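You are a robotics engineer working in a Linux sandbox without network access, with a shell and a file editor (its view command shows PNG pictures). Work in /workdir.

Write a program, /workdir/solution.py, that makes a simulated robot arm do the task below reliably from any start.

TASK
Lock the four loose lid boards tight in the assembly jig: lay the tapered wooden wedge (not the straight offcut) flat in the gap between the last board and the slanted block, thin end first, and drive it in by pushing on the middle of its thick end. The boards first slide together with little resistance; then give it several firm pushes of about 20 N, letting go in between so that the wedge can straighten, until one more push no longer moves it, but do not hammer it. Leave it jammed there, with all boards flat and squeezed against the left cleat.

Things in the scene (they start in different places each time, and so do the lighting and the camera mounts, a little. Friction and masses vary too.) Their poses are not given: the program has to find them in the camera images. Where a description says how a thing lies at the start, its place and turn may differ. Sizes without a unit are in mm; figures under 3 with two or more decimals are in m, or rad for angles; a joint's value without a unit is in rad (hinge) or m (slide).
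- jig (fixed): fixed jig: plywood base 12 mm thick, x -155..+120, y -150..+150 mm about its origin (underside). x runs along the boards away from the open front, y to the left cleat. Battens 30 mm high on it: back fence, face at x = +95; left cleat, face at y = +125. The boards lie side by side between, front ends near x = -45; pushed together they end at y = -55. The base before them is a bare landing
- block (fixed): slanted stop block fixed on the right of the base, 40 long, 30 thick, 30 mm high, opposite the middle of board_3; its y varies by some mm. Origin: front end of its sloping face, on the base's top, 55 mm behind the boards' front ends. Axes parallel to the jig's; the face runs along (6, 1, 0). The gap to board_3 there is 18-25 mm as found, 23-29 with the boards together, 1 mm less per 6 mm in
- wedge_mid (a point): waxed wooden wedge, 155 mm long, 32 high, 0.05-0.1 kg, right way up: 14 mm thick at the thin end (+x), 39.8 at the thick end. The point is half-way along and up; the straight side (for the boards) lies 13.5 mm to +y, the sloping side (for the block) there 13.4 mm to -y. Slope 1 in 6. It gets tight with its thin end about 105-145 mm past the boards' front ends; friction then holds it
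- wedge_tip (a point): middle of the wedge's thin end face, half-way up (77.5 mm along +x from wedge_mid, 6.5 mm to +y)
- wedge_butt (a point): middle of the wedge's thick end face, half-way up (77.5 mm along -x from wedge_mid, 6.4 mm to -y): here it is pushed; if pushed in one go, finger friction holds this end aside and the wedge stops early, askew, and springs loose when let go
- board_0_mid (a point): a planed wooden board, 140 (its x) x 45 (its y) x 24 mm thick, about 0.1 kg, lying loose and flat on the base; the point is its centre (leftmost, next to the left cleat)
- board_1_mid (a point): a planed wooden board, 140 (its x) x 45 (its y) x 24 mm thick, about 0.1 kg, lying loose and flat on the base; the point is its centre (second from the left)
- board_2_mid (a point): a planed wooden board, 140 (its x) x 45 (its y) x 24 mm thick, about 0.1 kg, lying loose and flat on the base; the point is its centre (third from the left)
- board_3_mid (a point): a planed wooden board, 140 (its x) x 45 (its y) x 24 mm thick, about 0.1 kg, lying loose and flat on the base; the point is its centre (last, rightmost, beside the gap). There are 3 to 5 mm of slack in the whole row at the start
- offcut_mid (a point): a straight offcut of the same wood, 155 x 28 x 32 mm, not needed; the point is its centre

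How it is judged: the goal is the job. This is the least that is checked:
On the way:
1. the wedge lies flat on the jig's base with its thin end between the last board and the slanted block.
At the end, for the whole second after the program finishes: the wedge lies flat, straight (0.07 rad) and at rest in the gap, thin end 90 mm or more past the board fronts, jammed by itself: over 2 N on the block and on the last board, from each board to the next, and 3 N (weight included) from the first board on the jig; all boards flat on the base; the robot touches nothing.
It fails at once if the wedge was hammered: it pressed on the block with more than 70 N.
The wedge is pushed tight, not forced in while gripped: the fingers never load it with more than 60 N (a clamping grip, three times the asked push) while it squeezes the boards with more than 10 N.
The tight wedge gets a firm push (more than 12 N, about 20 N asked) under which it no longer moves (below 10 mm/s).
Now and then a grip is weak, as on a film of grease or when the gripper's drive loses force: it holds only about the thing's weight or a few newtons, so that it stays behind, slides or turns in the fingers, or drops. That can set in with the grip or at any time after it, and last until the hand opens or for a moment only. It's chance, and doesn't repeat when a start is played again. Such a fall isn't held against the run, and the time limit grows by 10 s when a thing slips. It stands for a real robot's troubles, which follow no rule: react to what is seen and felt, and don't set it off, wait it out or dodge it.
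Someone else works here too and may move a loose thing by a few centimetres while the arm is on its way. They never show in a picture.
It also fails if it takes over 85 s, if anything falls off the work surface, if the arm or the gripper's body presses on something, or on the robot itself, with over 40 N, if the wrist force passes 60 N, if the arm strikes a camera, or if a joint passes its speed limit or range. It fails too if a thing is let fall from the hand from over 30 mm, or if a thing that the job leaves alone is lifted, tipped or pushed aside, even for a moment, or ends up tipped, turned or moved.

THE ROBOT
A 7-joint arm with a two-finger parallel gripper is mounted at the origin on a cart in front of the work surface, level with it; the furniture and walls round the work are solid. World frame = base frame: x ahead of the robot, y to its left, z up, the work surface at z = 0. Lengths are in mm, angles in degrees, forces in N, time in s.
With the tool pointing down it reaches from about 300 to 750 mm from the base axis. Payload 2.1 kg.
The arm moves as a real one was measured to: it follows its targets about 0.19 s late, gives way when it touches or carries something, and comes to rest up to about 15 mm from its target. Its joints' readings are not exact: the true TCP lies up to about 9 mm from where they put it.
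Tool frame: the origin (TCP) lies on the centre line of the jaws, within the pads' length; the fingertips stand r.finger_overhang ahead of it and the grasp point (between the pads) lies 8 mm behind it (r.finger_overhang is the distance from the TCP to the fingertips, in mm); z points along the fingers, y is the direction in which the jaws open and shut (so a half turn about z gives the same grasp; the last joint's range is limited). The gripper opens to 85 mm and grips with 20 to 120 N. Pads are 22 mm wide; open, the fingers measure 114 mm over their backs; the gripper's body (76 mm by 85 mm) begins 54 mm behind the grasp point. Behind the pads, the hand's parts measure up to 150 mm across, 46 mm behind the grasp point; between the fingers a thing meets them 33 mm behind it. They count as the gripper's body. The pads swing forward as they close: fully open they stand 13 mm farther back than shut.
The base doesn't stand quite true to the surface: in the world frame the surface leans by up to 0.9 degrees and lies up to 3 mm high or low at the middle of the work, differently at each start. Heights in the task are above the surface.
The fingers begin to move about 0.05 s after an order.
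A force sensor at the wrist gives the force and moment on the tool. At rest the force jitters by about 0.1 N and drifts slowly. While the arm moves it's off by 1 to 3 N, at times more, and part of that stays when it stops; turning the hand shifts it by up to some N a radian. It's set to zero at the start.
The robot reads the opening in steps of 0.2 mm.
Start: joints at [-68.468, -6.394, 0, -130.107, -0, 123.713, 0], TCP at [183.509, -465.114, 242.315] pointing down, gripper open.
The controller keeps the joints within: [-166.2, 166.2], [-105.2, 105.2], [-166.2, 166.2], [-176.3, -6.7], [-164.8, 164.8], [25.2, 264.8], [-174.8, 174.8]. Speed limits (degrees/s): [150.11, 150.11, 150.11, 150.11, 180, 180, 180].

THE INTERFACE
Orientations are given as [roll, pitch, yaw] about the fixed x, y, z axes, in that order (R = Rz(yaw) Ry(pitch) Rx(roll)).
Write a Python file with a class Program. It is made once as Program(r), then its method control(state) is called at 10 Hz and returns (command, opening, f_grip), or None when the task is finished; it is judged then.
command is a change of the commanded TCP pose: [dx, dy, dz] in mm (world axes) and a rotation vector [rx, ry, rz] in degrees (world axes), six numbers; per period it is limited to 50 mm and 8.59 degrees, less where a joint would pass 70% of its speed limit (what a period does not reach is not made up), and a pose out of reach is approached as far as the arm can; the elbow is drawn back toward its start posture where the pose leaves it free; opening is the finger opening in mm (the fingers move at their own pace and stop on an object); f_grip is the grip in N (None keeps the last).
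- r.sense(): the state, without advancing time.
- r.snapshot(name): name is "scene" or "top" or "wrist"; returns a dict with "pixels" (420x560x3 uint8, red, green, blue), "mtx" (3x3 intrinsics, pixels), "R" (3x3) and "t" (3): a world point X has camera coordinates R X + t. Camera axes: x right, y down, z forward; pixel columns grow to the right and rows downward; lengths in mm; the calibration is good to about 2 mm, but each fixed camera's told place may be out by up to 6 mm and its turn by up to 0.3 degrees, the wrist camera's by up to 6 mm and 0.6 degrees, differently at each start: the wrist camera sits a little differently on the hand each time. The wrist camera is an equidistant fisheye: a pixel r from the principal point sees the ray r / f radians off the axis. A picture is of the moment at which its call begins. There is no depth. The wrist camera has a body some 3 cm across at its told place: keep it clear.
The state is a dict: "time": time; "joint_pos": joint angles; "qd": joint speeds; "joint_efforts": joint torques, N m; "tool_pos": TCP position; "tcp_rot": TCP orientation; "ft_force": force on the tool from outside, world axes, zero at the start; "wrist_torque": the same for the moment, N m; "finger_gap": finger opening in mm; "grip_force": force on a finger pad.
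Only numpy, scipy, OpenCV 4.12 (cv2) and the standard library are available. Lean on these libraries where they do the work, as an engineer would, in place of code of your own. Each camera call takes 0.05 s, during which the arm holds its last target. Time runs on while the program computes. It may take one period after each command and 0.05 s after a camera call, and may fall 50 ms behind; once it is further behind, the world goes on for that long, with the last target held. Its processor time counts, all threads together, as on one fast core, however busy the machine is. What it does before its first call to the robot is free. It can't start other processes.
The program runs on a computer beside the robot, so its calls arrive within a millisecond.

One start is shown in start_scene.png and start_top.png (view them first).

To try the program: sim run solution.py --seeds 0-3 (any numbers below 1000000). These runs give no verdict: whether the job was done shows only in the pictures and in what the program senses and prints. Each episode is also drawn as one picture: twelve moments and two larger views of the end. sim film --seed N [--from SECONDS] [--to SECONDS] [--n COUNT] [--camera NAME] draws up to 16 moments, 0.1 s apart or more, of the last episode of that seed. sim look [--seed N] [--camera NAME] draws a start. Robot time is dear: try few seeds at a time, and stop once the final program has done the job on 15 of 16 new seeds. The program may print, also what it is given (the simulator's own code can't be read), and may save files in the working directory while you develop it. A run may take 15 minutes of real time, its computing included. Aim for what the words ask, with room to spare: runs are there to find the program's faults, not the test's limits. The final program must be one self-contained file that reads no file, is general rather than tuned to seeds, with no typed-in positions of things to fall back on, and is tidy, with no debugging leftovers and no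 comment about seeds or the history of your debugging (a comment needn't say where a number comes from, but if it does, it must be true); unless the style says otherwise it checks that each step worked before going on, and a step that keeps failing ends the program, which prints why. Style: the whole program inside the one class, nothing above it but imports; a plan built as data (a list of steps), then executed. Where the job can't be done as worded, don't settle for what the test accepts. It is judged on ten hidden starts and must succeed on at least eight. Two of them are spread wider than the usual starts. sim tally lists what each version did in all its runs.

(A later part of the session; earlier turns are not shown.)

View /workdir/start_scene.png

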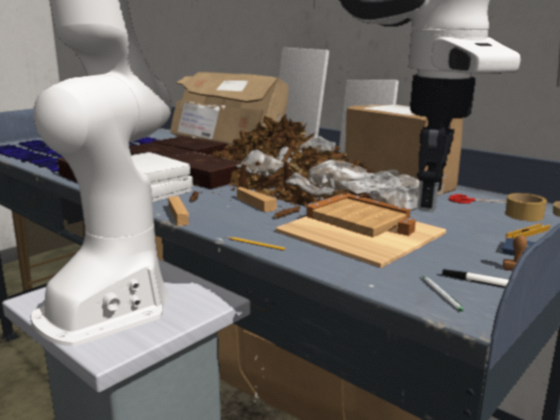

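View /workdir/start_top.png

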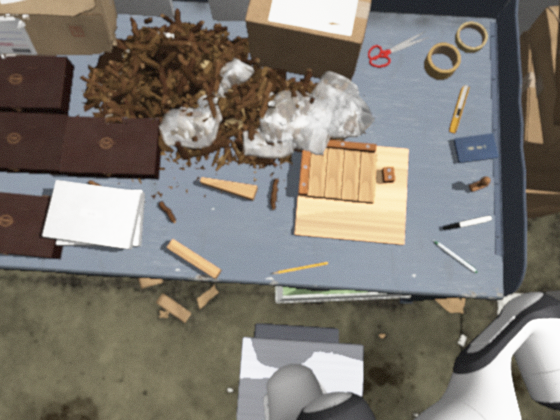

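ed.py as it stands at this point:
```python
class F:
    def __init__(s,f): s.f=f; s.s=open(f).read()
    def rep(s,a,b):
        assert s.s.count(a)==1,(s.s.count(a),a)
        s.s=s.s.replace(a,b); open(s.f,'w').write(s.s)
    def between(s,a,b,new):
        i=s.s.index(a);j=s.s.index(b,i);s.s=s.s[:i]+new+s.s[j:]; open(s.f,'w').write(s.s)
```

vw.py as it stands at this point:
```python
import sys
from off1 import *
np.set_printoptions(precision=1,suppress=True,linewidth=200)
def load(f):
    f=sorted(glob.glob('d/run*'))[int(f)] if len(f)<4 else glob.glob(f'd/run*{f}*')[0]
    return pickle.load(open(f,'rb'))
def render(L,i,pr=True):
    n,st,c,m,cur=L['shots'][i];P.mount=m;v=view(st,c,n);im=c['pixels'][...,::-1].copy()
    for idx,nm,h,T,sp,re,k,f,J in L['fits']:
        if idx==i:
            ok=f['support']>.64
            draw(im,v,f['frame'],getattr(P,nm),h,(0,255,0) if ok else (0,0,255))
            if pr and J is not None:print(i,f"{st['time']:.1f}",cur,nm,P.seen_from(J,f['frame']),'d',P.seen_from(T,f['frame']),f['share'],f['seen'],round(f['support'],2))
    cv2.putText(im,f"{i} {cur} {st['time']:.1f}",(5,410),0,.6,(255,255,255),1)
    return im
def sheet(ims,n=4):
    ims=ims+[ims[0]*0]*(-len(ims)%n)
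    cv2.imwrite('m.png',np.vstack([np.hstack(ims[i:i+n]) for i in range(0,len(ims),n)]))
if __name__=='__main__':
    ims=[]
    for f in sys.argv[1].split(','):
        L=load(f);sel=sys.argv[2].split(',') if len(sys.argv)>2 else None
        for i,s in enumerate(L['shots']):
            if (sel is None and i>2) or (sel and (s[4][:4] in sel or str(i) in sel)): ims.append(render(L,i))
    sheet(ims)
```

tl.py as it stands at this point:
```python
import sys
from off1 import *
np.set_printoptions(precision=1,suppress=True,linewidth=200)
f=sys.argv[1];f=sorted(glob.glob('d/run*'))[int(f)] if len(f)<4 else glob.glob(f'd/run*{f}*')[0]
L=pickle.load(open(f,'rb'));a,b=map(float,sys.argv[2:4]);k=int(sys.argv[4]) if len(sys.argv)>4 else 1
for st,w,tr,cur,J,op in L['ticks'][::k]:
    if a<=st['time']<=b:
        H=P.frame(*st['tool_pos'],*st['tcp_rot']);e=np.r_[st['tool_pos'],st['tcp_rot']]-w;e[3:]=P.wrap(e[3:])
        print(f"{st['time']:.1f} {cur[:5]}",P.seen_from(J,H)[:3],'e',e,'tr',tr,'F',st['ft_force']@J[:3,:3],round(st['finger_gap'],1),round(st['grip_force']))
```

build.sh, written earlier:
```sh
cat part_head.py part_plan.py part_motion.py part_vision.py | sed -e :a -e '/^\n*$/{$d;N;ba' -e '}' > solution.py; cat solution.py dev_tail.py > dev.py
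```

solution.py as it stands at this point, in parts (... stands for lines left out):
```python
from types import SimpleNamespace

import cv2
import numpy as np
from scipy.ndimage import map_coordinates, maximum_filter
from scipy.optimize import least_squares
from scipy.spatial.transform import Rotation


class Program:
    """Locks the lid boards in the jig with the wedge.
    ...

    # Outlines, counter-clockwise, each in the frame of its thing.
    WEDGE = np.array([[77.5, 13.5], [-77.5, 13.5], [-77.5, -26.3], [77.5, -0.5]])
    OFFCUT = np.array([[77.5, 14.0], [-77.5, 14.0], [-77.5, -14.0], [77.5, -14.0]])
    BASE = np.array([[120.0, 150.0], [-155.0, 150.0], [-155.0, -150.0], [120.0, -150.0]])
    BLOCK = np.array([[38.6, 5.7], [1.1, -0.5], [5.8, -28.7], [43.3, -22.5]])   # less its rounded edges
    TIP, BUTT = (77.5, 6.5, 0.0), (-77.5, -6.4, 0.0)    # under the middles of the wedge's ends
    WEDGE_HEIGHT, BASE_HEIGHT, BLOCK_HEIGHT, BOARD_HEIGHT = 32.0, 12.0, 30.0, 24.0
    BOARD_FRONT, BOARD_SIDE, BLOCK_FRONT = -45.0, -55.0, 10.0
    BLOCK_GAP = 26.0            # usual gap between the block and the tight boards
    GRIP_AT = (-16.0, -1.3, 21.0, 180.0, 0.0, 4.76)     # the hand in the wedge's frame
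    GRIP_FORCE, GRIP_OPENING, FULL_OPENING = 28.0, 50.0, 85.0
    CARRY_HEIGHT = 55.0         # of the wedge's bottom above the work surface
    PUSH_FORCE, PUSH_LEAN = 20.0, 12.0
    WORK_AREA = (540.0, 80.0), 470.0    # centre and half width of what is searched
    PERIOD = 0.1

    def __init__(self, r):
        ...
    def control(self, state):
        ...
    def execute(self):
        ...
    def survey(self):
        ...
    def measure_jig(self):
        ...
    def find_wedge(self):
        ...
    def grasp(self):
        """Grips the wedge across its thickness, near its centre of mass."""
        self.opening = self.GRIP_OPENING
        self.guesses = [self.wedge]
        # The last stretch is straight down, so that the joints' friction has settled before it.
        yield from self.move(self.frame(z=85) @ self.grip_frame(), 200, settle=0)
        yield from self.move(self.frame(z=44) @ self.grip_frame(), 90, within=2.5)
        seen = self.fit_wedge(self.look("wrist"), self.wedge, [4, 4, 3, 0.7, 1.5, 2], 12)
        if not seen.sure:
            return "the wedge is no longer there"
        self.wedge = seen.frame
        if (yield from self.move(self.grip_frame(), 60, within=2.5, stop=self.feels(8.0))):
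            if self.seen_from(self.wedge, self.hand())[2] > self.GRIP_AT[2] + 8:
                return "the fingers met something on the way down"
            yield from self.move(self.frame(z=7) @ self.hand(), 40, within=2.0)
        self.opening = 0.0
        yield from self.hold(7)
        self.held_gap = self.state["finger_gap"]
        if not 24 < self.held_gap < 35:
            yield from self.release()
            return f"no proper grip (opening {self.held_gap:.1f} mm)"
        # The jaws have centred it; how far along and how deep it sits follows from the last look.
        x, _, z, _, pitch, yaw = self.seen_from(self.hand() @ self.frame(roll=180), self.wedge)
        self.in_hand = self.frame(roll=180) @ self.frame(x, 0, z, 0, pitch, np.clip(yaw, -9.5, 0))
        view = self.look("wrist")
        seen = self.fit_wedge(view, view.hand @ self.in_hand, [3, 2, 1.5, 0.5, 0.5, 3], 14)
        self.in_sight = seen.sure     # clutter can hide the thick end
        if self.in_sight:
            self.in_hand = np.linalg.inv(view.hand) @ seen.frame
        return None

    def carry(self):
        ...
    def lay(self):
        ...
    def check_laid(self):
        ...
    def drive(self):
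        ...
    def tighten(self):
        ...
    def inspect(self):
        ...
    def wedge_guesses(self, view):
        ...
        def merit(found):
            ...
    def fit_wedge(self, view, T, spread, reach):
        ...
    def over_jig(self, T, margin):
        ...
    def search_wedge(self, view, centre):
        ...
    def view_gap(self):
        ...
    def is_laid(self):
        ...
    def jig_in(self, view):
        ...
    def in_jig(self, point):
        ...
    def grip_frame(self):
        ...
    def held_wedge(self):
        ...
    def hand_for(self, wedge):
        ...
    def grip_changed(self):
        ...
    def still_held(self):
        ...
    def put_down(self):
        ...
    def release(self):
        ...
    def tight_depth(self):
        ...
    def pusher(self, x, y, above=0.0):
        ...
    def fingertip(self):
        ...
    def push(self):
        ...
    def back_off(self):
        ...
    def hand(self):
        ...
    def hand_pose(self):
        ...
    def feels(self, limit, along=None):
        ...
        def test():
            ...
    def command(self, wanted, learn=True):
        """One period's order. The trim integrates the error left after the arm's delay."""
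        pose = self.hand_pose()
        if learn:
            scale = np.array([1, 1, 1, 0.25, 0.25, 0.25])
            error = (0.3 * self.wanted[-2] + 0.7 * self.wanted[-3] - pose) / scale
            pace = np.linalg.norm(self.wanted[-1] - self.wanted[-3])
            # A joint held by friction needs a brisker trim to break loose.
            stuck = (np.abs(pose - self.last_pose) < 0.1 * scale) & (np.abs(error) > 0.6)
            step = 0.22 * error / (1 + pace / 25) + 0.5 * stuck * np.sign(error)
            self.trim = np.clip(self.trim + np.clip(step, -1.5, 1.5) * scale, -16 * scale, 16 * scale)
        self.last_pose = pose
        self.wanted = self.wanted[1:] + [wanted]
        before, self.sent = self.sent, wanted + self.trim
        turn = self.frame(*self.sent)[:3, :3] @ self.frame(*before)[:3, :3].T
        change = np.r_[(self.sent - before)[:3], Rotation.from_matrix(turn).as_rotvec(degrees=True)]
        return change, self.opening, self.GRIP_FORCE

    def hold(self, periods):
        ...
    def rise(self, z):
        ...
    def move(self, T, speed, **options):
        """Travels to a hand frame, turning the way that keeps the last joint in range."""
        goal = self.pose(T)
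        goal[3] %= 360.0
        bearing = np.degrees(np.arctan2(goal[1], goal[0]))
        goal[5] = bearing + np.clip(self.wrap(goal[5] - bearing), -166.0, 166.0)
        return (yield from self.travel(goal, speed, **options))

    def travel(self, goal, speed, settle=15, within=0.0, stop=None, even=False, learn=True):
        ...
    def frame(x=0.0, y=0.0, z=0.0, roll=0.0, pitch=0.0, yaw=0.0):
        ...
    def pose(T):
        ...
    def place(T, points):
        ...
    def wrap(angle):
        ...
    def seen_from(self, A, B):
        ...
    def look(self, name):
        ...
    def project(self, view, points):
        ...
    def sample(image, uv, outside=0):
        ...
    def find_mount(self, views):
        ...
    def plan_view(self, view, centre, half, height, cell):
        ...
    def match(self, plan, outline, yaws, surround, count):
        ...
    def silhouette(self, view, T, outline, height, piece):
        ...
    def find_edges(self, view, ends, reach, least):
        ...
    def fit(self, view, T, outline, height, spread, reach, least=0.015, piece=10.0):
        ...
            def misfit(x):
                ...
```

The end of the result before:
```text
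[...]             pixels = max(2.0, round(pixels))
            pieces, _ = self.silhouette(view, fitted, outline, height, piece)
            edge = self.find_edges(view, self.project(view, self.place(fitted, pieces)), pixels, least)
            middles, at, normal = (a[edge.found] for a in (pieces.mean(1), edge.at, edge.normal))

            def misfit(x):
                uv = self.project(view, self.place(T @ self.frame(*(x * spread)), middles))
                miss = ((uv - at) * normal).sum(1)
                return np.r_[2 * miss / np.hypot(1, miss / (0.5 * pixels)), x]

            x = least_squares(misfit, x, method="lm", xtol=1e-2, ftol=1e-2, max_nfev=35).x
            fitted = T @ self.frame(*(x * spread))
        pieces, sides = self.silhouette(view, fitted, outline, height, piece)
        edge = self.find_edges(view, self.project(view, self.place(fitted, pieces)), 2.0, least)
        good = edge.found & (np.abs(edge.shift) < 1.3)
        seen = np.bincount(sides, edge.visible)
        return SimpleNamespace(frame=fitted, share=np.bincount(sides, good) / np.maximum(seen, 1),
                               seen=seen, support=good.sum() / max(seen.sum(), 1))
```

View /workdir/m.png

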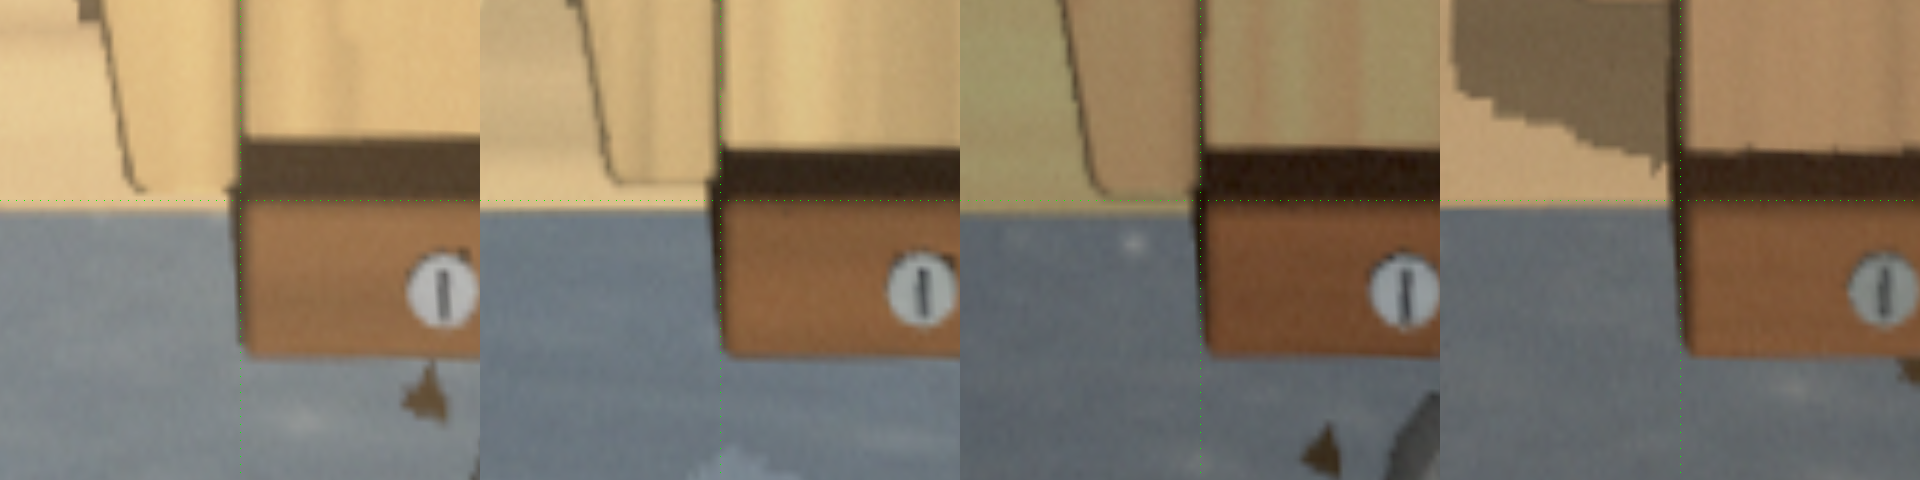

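```bash
cd /workdir; python3 - <<'E'
from ed import F
h=F('part_head.py')
h.rep("map_coordinates, ","")
h.rep("WEDGE_HEIGHT, BASE_HEIGHT, BLOCK_HEIGHT, BOARD_HEIGHT = 32.0, 12.0, 30.0, 24.0","WEDGE_HEIGHT, BASE_HEIGHT, BLOCK_HEIGHT = 32.0, 12.0, 30.0")
h.rep("    BLOCK_GAP = 26.0            # usual gap between the block and the tight boards\n","    BLOCK_GAP = 26.0            # middle of the stated range; the block's fit starts from it\n")
p=F('part_plan.py')
p.rep("    GRIP_AT = (","\n    GRIP_AT = (")
p.rep("seen.sure     # clutter","seen.sure           # clutter")
m=F('part_motion.py')
m.rep('''        goal[5] = bearing + np.clip(self.wrap(goal[5] - bearing), -166.0, 166.0)
''','''        twist = self.wrap(goal[5] - bearing)
        if abs(twist) > 177:        # either end of the range will do: take the nearer one
            twist = np.copysign(twist, self.wanted[-1][5] - bearing)
        goal[5] = bearing + np.clip(twist, -166.0, 166.0)
''')
m.rep("-16 * scale, 16 * scale","-22 * scale, 22 * scale")
m.rep("/ 70.0)","/ 65.0)")
E
sh build.sh; python3 -m pyflakes solution.py 2>/dev/null; sed -n 296,440p solution.py; sim run solution.py --seeds 2000-2007
```

```text

    def fit_wedge(self, view, T, spread, reach):
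        """Fits the wedge; `sure` says that both long sides were found, unlike on the offcut.

        Over the jig its edges are faint, so they must be nearly complete. Elsewhere
        they are strong, but clutter may hide a part of them.
        """
        least, needed = (0.015, 0.65) if self.over_jig(T, 30) else (0.12, 0.42)
        seen = self.fit(view, T, self.WEDGE, self.WEDGE_HEIGHT, spread, reach, least=least, piece=7.0)
        seen.sure = seen.support >= needed and min(seen.share[0], seen.share[2]) >= 0.85 * needed
        return seen

    def over_jig(self, T, margin):
        xy = self.seen_from(self.jig, T)[:2]
        return (xy > self.BASE.min(0) - margin).all() and (xy < self.BASE.max(0) + margin).all()

    def search_wedge(self, view, centre):
        """The wedge's frame, at any turn and up to about 10 cm from `centre`, or None."""
        plan = self.plan_view(view, centre, 180, self.WEDGE_HEIGHT + 4, 2.5)
        best, best_merit = None, 1.2
        for score, T in self.match(plan, self.WEDGE, range(0, 360, 3), 0.2, 5):
            seen = self.fit_wedge(view, T, [5, 5, 10, 1, 4, 3], 7)
            merit = score + seen.support - 0.4 * self.over_jig(T, 30)
            if seen.sure and seen.seen.sum() >= 30 and merit > best_merit:
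                best, best_merit = seen.frame, merit
        return best

    def view_gap(self):
        """Looks down on the gap and measures the wedge there; gives whether it was found."""
        if self.seen_from(self.jig, self.hand())[2] < 75:
            # Back first: the arm drifts forward as it rises, and would catch a board or the wedge.
            for shift, speed in (([-22, 0, 0], 90), ([-5, 0, 55], 160)):
                goal = self.wanted[-1] + np.r_[self.jig[:3, :3] @ shift, 0, 0, 0]
                yield from self.travel(goal, speed, settle=1)
        self.opening = self.FULL_OPENING
        x, y, _, _, _, yaw = self.seen_from(self.jig, self.wedge)
        yield from self.move(self.jig @ self.frame(min(x + 35, 15), -72, 115, 180), 200, settle=4)
        view = self.look("wrist")
        jig = self.jig_in(view)
        expected = jig @ self.frame(x, y, self.BASE_HEIGHT, yaw=yaw)
        seen = self.fit_wedge(view, expected, [4, 2, 1, 0.5, 1, 1.5], 8)
        found = seen.frame if seen.support > 0.75 else self.search_wedge(view, expected[:2, 3])
        if found is not None:
            self.wedge = self.jig @ np.linalg.inv(jig) @ found
        return found is not None

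    def is_laid(self):
        """Whether the wedge, as last seen, lies flat with its thin end in the gap."""
        x, y, _ = self.in_jig(self.TIP)
        _, _, z, _, pitch, yaw = self.seen_from(self.jig, self.wedge)
        return (self.BLOCK_FRONT + 2 < x < self.BASE[0, 0] and self.block_y < y < self.BOARD_SIDE
                and abs(yaw) < 10 and z < self.BASE_HEIGHT + 8 and abs(pitch) < 6)

    def jig_in(self, view):
        """The jig as measured from this view: the arm's errors change from place to place."""
        base = self.fit(view, self.jig, self.BASE, self.BASE_HEIGHT, [3, 3, 0.5, 0.1, 0.1, 0.7], 12, least=0.3)
        return base.frame if base.support > 0.6 else self.jig

    def in_jig(self, point):
        """A point of the wedge in the jig's frame."""
        return self.place(np.linalg.inv(self.jig) @ self.wedge, point)

    # ------------------------------------------------------- holding the wedge

    def grip_frame(self):
        """Where the hand grips: upright, unless the wedge clearly lies on a slope."""
        x, y, z, _, pitch, yaw = self.pose(self.wedge)
        if self.over_jig(self.wedge, 0):
            z += max(0.0, self.BASE_HEIGHT - self.seen_from(self.jig, self.wedge)[2])
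        return self.frame(x, y, z, 0, pitch if abs(pitch) > 3 else 0, yaw) @ self.frame(*self.GRIP_AT)

    def held_wedge(self):
        return self.hand() @ self.in_hand

    def hand_for(self, wedge):
        return wedge @ np.linalg.inv(self.in_hand)

    def grip_changed(self):
        return abs(self.state["finger_gap"] - self.held_gap) > 3.0

    def still_held(self):
        """Whether the wedge sits in the hand much as before; a small shift is taken on."""
        view = self.look("wrist")
        before = view.hand @ self.in_hand
        seen = self.fit_wedge(view, before, [3, 1, 3, 0.5, 2, 2], 12)
        shift = np.abs(self.seen_from(before, seen.frame))
        if self.grip_changed() or not seen.sure or (shift > [8, 4, 6, 5, 4, 6]).any():
            return False
        self.in_hand = np.linalg.inv(view.hand) @ seen.frame
        return True

    def put_down(self):
        """Lowers whatever is still between the fingers until it rests, and lets go."""
        if self.state["finger_gap"] > 8:
            yield from self.hold(2)
            for above, speed, force in ((self.BASE_HEIGHT + 12, 50, 6.0), (-6, 16, 3.5)):
                feels = self.feels(force, along=[0, 0, 1])
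                drop = self.seen_from(self.jig, self.held_wedge())[2] - above
                if drop > 0 and (yield from self.travel(
                        self.wanted[-1] - [0, 0, drop, 0, 0, 0], speed, settle=0, even=True,
                        stop=lambda: feels() or self.state["finger_gap"] < 8)):
                    break
        self.wedge = self.held_wedge()
        self.guesses = [self.wedge]
        yield from self.release()

    def release(self):
        self.opening = self.GRIP_OPENING
        yield from self.hold(5)

    # ----------------------------------------------------------------- pushing

    def tight_depth(self):
        """How far past the boards' front ends the thin end gets with the boards flat and together."""
        return self.BLOCK_FRONT - self.BOARD_FRONT + 6.0 * (self.BOARD_SIDE - self.block_y - 14.0)

    def pusher(self, x, y, above=0.0):
        """The hand that puts its fingertips' leading edge at (x, y) in the jig, at mid wedge height."""
        z = self.BASE_HEIGHT + self.WEDGE_HEIGHT / 2 + above
        edge = self.frame(-11.0, 0, -self.r.finger_overhang)
        return self.jig @ self.frame(x, y, z, 180, -self.PUSH_LEAN) @ edge

    def fingertip(self):
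        """The fingertips' leading edge in the jig's frame."""
        return self.place(np.linalg.inv(self.jig) @ self.hand(), [11.0, 0, self.r.finger_overhang])

    def push(self):
        """One firm push; gives how far the fingers got, or None if the force was not reached."""
        axes = self.jig[:3, :3]
        zero, start = self.state["ft_force"].copy(), self.wanted[-1]
        offset, firm = np.zeros(3), []
        for _ in range(50):
            load = (zero - self.state["ft_force"]) @ axes       # on the wedge
            firm = firm + [self.fingertip()[0]] if load[0] > self.PUSH_FORCE - 2.0 else []
            if len(firm) >= 5 and firm[-1] - firm[-4] < 0.3:
                return firm[-1]
            if load[0] < 2.5:
                offset[0] += 2.5
            else:               # no drag to the side, and a little downwards so that it stays flat
                change = np.array([self.PUSH_FORCE, 0.0, -2.0]) - load
                step = np.clip([0.5, 0.2, 0.35] * change, [-4, -1, -2], [5, 1, 2])
                offset += step + [0, 0, 0.12 * step[0]]     # the arm dips as it is loaded
            yield self.command(start + np.r_[axes @ offset, 0, 0, 0], learn=False)
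        return None

seed 2000: ran (46.39 s, 3.44 s of it while the program computed)
  peaks (forces smoothed over 0.04 s; joint_speed as a share of its limit): {'wrist_N': 19.69, 'joint_speed': 0.57}; upsets: ['wedge was moved 18 mm at 6.6 s']
  printed:
    The wedge is 132 mm in and 0.1 degrees askew.
    Done: the wedge is jammed and the boards are locked.
seed 2001: ran (48.97 s, 3.42 s of it while the program computed)
  peaks (forces smoothed over 0.04 s; joint_speed as a share of its limit): {'wrist_N': 19.84, 'joint_speed': 0.38}
  printed:
    The wedge is 130 mm in and 0.1 degrees askew.
    Done: the wedge is jammed and the boards are locked.
seed 2002: ran (47.45 s, 3.5 s of it while the program computed)
  peaks (forces smoothed over 0.04 s; joint_speed as a share of its limit): {'wrist_N': 19.58, 'joint_speed': 0.57}
  printed:
    The wedge is 135 mm in and 0.0 degrees askew.
    Done: the wedge is jammed and the boards are locked.
seed 2003: ran (46.15 s, 3.5 s of it while the program computed)
  peaks (forces smoothed over 0.04 s; joint_speed as a share of its limit): {'wrist_N': 19.45, 'joint_speed': 0.36}
  printed:
    The wedge is 137 mm in and 0.2 degrees askew.
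    Done: the wedge is jammed and the boards are locked.
seed 2004: ran (22.65 s, 4.95 s of it while the program computed)
  peaks (forces smoothed over 0.04 s; joint_speed as a share of its limit): {'wrist_N': 19.55, 'joint_speed': 0.33}; upsets: ['wedge was moved 35 mm at 6.3 s']
  printed:
    10.2 s, grasp: the fingers met something on the way down
    13.9 s, grasp: the fingers met something on the way down
    17.6 s, grasp: the fingers met something on the way down
    21.4 s, grasp: the fingers met something on the way down
    Stopped: 'grasp' failed 4 times.
seed 2005: ran (47.48 s, 3.13 s of it while the program computed)
  peaks (forces smoothed over 0.04 s; joint_speed as a share of its limit): {'wrist_N': 20.24, 'joint_speed': 0.36}; upsets: ['wedge was moved 27 mm at 6.2 s']
  printed:
    The wedge is 122 mm in and 0.2 degrees askew.
    Done: the wedge is jammed and the boards are locked.
seed 2006: ran (46.58 s, 2.93 s of it while the program computed)
  peaks (forces smoothed over 0.04 s; joint_speed as a share of its limit): {'wrist_N': 19.36, 'joint_speed': 0.5}; upsets: ['wedge was moved 24 mm at 6.3 s']
  printed:
    The wedge is 111 mm in and 0.1 degrees askew.
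    Done: the wedge is jammed and the boards are locked.
seed 2007: ran (49.24 s, 2.99 s of it while the program computed)
  peaks (forces smoothed over 0.04 s; joint_speed as a share of its limit): {'wrist_N': 19.47, 'joint_speed': 0.37}; upsets: ['wedge was moved 34 mm at 6.5 s']
  printed:
    The wedge is 121 mm in and 0.1 degrees askew.
    Done: the wedge is jammed and the boards are locked.
seed 2000 drawn, picture: /workdir/pics/film_69_2000.png
seed 2001 drawn, picture: /workdir/pics/film_69_2001.png
seed 2002 drawn, picture: /workdir/pics/film_69_2002.png
seed 2003 drawn, picture: /workdir/pics/film_69_2003.png
seed 2004 drawn, picture: /workdir/pics/film_69_2004.png
seed 2005 drawn, picture: /workdir/pics/film_69_2005.png
seed 2006 drawn, picture: /workdir/pics/film_69_2006.png
seed 2007 drawn, picture: /workdir/pics/film_69_2007.png
8 run
```

```bash
cd /workdir; sim run dev.py --seeds 2004-2004 | grep -v picture; python3 vw.py -1 find,gras | head -30; python3 tl.py -1 8.5 11 | cut -c1-170
```

View /workdir/m.png

View /workdir/pics/film_69_2004.png

```text
seed 2004: ran (22.64 s, 4.94 s of it while the program computed)
  peaks (forces smoothed over 0.04 s; joint_speed as a share of its limit): {'wrist_N': 19.48, 'joint_speed': 0.33}; upsets: ['wedge was moved 35 mm at 6.4 s']
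  printed:
    10.2 s, grasp: the fingers met something on the way down
    13.9 s, grasp: the fingers met something on the way down
    17.6 s, grasp: the fingers met something on the way down
    21.3 s, grasp: the fingers met something on the way down
    Stopped: 'grasp' failed 4 times.
    run_1799225960.4953.pkl mount [-0.7  4.   4.7] block -83.3 surve@0 measu@0 find @5 grasp@8 find @10 grasp@12 find @14 grasp@15 find @18 grasp@19
    pushes
    final [ 55.5 512.2   9.2   0.8   0.1 -41.4] butt [ -6.8 558.7   9.2]
1 run
4 7.5 find wedge WEDGE [ 55.1 510.9   9.2   0.9   0.  -41.6] d [-0.4  0.5 -0.3  0.1 -0.4  0.3] [0.8 1.  0.9 1. ] [22.  6. 22.  2.] 0.88
4 7.5 find wedge WEDGE [-118.4  401.5   15.9   -0.2    1.2 -123. ] d [ 1.3 -2.5  8.8  0.1  0.3  2.9] [1.  0.  0.1 0. ] [22.  6. 18.  0.] 0.5
4 7.5 find wedge WEDGE [116.4 560.6  11.    0.9   0.   -8.1] d [ 1.1  0.9  0.6 -0.   0.1  0.7] [0.  0.7 0.7 0. ] [22.  6. 22.  2.] 0.38
4 7.5 find wedge WEDGE [ 52.6 623.9  11.1  -0.2  -1.1  89.3] d [-1.8 -1.7 -0.2  0.  -0.2 -0.8] [1. 1. 0. 0.] [22.  6. 22.  2.] 0.52
4 7.5 find wedge WEDGE [139.  560.4  13.4   0.5  -2.6  -8.2] d [-1.5  1.5  2.9 -0.4 -2.5  3.7] [0.  0.  0.8 0.5] [22.  6. 22.  2.] 0.37
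5 9.6 grasp WEDGE [ 55.  512.6   9.2   0.9  -0.2 -41.4] d [-1.2  1.2  0.1 -0.  -0.2  0.2] [0.9 1.  1.  0. ] [19.  6. 20.  0.] 0.98
6 11.7 find wedge WEDGE [ 55.9 510.3  10.8   0.9  -0.8 -41.5] d [ 1.   0.1  1.4  0.1 -1.2  0.4] [0.8 1.  0.9 1. ] [22.  6. 22.  2.] 0.88
6 11.7 find wedge WEDGE [ 53.2 623.   11.1  -0.2  -0.6  89.2] d [-0.6  0.1 -0.1  0.   0.3 -0.9] [1. 1. 0. 0.] [22.  6. 22.  2.] 0.52
6 11.7 find wedge WEDGE [-117.8  401.4   17.3   -0.2    0.9 -123.1] d [ 1.6 -1.6 10.2  0.2  0.1  2.8] [1.  0.  0.1 0. ] [21.  6. 16.  0.] 0.51
6 11.7 find wedge WEDGE [117.  558.3  11.    0.9   0.1  -9.7] d [ 1.9  0.7  0.6 -0.   0.2 -0.8] [0.  0.7 1.  0. ] [22.  6. 22.  2.] 0.5
6 11.7 find wedge WEDGE [140.8 558.4  12.7  -1.1   0.5 179.8] d [-0.7  0.8  2.3 -0.1  0.3 -0.3] [1. 1. 0. 0.] [20.  6. 22.  2.] 0.52
7 13.7 grasp WEDGE [ 55.3 512.3   9.8   0.9  -0.4 -41.4] d [-1.8  1.1 -1.  -0.   0.4  0.1] [1. 1. 1. 0.] [18.  6. 19.  0.] 1.0
8 15.4 find wedge WEDGE [ 55.6 510.4  10.1   0.8   0.2 -41.5] d [-0.3 -0.1  0.7 -0.  -0.2  0.4] [0.8 1.  0.9 0.5] [22.  6. 22.  2.] 0.87
8 15.4 find wedge WEDGE [ 53.2 622.9  10.9  -0.2  -0.5  89.3] d [-0.1  0.9 -0.3  0.   0.4 -0.9] [1. 1. 0. 0.] [22.  6. 22.  2.] 0.52
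8 15.4 find wedge WEDGE [-117.8  401.4   16.7   -0.2    0.9 -123.1] d [ 1.5 -2.6  9.6  0.2 -0.   2.8] [1.  0.  0.1 0. ] [22.  6. 16.  0.] 0.52
8 15.4 find wedge WEDGE [116.9 558.3  10.8   0.9  -0.   -9.6] d [ 0.8  1.2  0.4 -0.   0.   2.3] [0.  0.8 1.  0. ] [22.  6. 22.  2.] 0.52
8 15.4 find wedge WEDGE [139.5 558.3  14.1  -1.1   0.7 179.9] d [-1.1  0.3  3.6 -0.2  0.5 -0.2] [1.  0.8 0.  0. ] [22.  6. 22.  2.] 0.52
9 17.3 grasp WEDGE [ 55.5 512.2   9.4   0.8  -0.1 -41.4] d [-1.3  1.3 -0.8 -0.  -0.3  0.1] [0.9 1.  1.  0. ] [18.  6. 19.  0.] 0.98
10 19.1 find wedge WEDGE [ 55.5 510.4  10.    0.8   0.3 -41.5] d [-0.  -0.1  0.6  0.  -0.2  0.3] [0.8 0.8 0.9 0.5] [22.  6. 22.  2.] 0.85
10 19.1 find wedge WEDGE [ 53.2 622.9  11.   -0.2  -0.8  89.3] d [-0.2  0.6 -0.2  0.   0.1 -0.9] [1. 1. 0. 0.] [22.  6. 22.  2.] 0.52
10 19.1 find wedge WEDGE [-117.8  401.3   16.5   -0.2    0.9 -123.1] d [ 1.4 -2.2  9.4  0.2  0.   2.8] [1.  0.  0.1 0. ] [22.  6. 16.  0.] 0.52
10 19.1 find wedge WEDGE [116.7 558.4  10.8   0.9   0.   -9.5] d [ 0.9  1.2  0.4 -0.   0.1  2.4] [0.  0.5 1.  0. ] [22.  6. 22.  2.] 0.48
10 19.1 find wedge WEDGE [139.3 558.3  14.2  -1.2   0.8 180. ] d [-1.1  0.4  3.7 -0.3  0.6 -0.2] [1.  0.8 0.  0. ] [22.  6. 22.  2.] 0.52
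11 21.1 grasp WEDGE [ 55.5 512.2   9.2   0.8   0.1 -41.4] d [-1.2  1.3 -0.9 -0.  -0.2  0.1] [0.9 1.  1.  0. ] [18.  6. 19.  0.] 0.98
8.6 grasp [ 66.2 479.  138.3] e [ 23.9 -34.2  21.2  -0.9  -0.4  -0.9] tr [ 2.9  2.   2.4 -0.6  0.1 -0.8] F [ 1.2 -0.5  0.2] 50.1 0
8.7 grasp [ 57.7 491.5 133. ] e [ 17.1 -26.3  18.1  -1.2  -0.1  -0.7] tr [ 2.4  2.6  1.8 -0.4  0.1 -0.8] F [-0.4 -0.1  0.8] 50.1 0
8.8 grasp [ 49.3 504.8 126.4] e [  8.1 -13.6  15.5  -1.4   0.   -0.3] tr [ 2.1  3.1  1.1 -0.2  0.1 -0.8] F [-1.1  0.6 -0.4] 50.1 0
8.9 grasp [ 43.3 515.1 120.4] e [ 1.6 -3.7 17.5 -1.5  0.   0. ] tr [ 2.1  3.3  0.5  0.   0.1 -0.8] F [-0.3  1.7  0.3] 50.1 0
9.0 grasp [ 40.6 520.3 115.5] e [-1.4  1.3 20.7 -1.4  0.   0.2] tr [ 2.3  3.1  0.3  0.2  0.1 -0.8] F [-0.3  1.8 -0.1] 50.1 0
9.1 grasp [ 40.8 521.  110.3] e [-1.2  2.  23.8 -1.2 -0.   0.1] tr [ 2.4  2.8  0.1  0.4  0.1 -0.8] F [0.4 0.1 0.2] 50.1 0
9.2 grasp [ 42.  519.4 103.4] e [ 0.   0.3 25.1 -1.  -0.1 -0.2] tr [ 2.4  2.8 -0.3  0.5  0.1 -0.8] F [ 0.4 -0.1  0.5] 50.1 0
9.3 grasp [ 43.  517.6  95.1] e [ 1.1 -1.5 20.8 -0.8 -0.1 -0.5] tr [ 2.3  3.  -0.7  0.6  0.1 -0.7] F [ 0.4 -0.5  0. ] 50.1 0
9.4 grasp [ 43.3 516.7  86. ] e [ 1.5 -2.6 11.8 -0.6 -0.  -0.7] tr [ 2.1  3.4 -1.   0.7  0.1 -0.6] F [-0.4 -0.3 -0.3] 50.1 0
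9.5 grasp [ 43.1 516.7  77.8] e [ 1.2 -2.7  3.6 -0.6 -0.  -0.8] tr [ 1.9  3.9 -1.1  0.8  0.1 -0.5] F [ 0.   0.4 -0.3] 50.1 0
9.6 grasp [ 43.3 517.4  73.7] e [ 1.3 -2.2  2.2 -0.4 -0.  -0.9] tr [ 1.1  4.3 -1.   0.9  0.1 -0.3] F [-2.8 -2.8  7.4] 50.1 4
9.7 grasp [ 43.5 517.6  74.5] e [ 1.5 -2.2  8.5 -0.4 -0.1 -0.9] tr [ 0.8  4.7 -1.1  1.   0.2 -0.1] F [-2.5 -2.4  4.1] 50.1 2
9.8 grasp [ 43.4 517.6  74.4] e [ 1.5 -2.4 13.9 -0.4 -0.1 -0.9] tr [ 0.   5.5 -1.2  1.2  0.2  0. ] F [-2.  -2.4  4.9] 50.1 3
9.9 grasp [ 43.4 517.6  74. ] e [ 1.6 -2.6 19.  -0.4 -0.1 -0.8] tr [-0.7  6.3 -1.9  1.2  0.2  0.1] F [-2.3 -3.5  7.5] 50.1 4
10.0 grasp [ 43.6 517.7  73.5] e [ 1.8 -2.7 24.  -0.3 -0.1 -0.6] tr [-0.9  6.7 -3.3  1.3  0.2  0.2] F [-4.3 -4.8 12.5] 50.1 6
10.1 grasp [ 43.7 517.7  73.2] e [ 0.   0.   0.  -0.2 -0.1 -0.5] tr [-0.9  6.7 -3.3  1.3  0.2  0.2] F [-5.4 -6.5 15.9] 50.1 8
10.2 find  [ 43.8 517.7  73. ] e [ 0.1  0.  -6.4 -0.1 -0.2 -0.3] tr [-1.2  7.5 -4.8  1.3  0.3  0.3] F [-5.4 -6.7 16.9] 50.1 9
10.3 find  [ 43.9 517.6  74.2] e [  0.3  -0.1 -17.7  -0.   -0.1  -0.2] tr [-1.3  7.7 -6.3  1.3  0.4  0.3] F [-3.8 -4.   5.6] 50.1 3
10.4 find  [ 43.8 517.6  74.5] e [  0.2  -0.1 -36.2  -0.   -0.   -0.2] tr [-1.4  7.7 -6.2  1.3  0.4  0.4] F [-2.8 -3.4  3.9] 50.1 2
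10.5 find  [ 43.9 518.4  75.8] e [  0.2   0.7 -47.4   0.1   0.1  -0.2] tr [-1.4  7.6 -5.5  1.3  0.4  0.6] F [-0.3 -0.  -0.2] 50.1 0
10.6 find  [ 44.5 521.4  81.4] e [  0.6   3.9 -48.2   0.6   0.1  -0.1] tr [-1.4  7.3 -4.   1.2  0.4  0.6] F [ 0.3 -0.5 -2. ] 50.1 0
10.7 find  [ 46.4 524.5  93.1] e [ -1.1   9.8 -38.    1.3  -0.2  -0. ] tr [-1.7  6.4 -2.5  1.1  0.4  0.6] F [ 0.6  0.9 -0. ] 50.1 0
10.8 find  [ 47.2 525.3 107. ] e [ -7.3  16.1 -27.2   1.6  -0.3   0.1] tr [-2.3  5.  -1.   0.8  0.4  0.6] F [ 0.3  0.2 -0.2] 55.9 0
10.9 find  [ 47.9 523.8 118.3] e [-13.5  20.  -18.8   1.7  -0.4   0.1] tr [-2.7  3.9  0.5  0.6  0.5  0.6] F [-0.9 -0.  -0.4] 70.2 0
```

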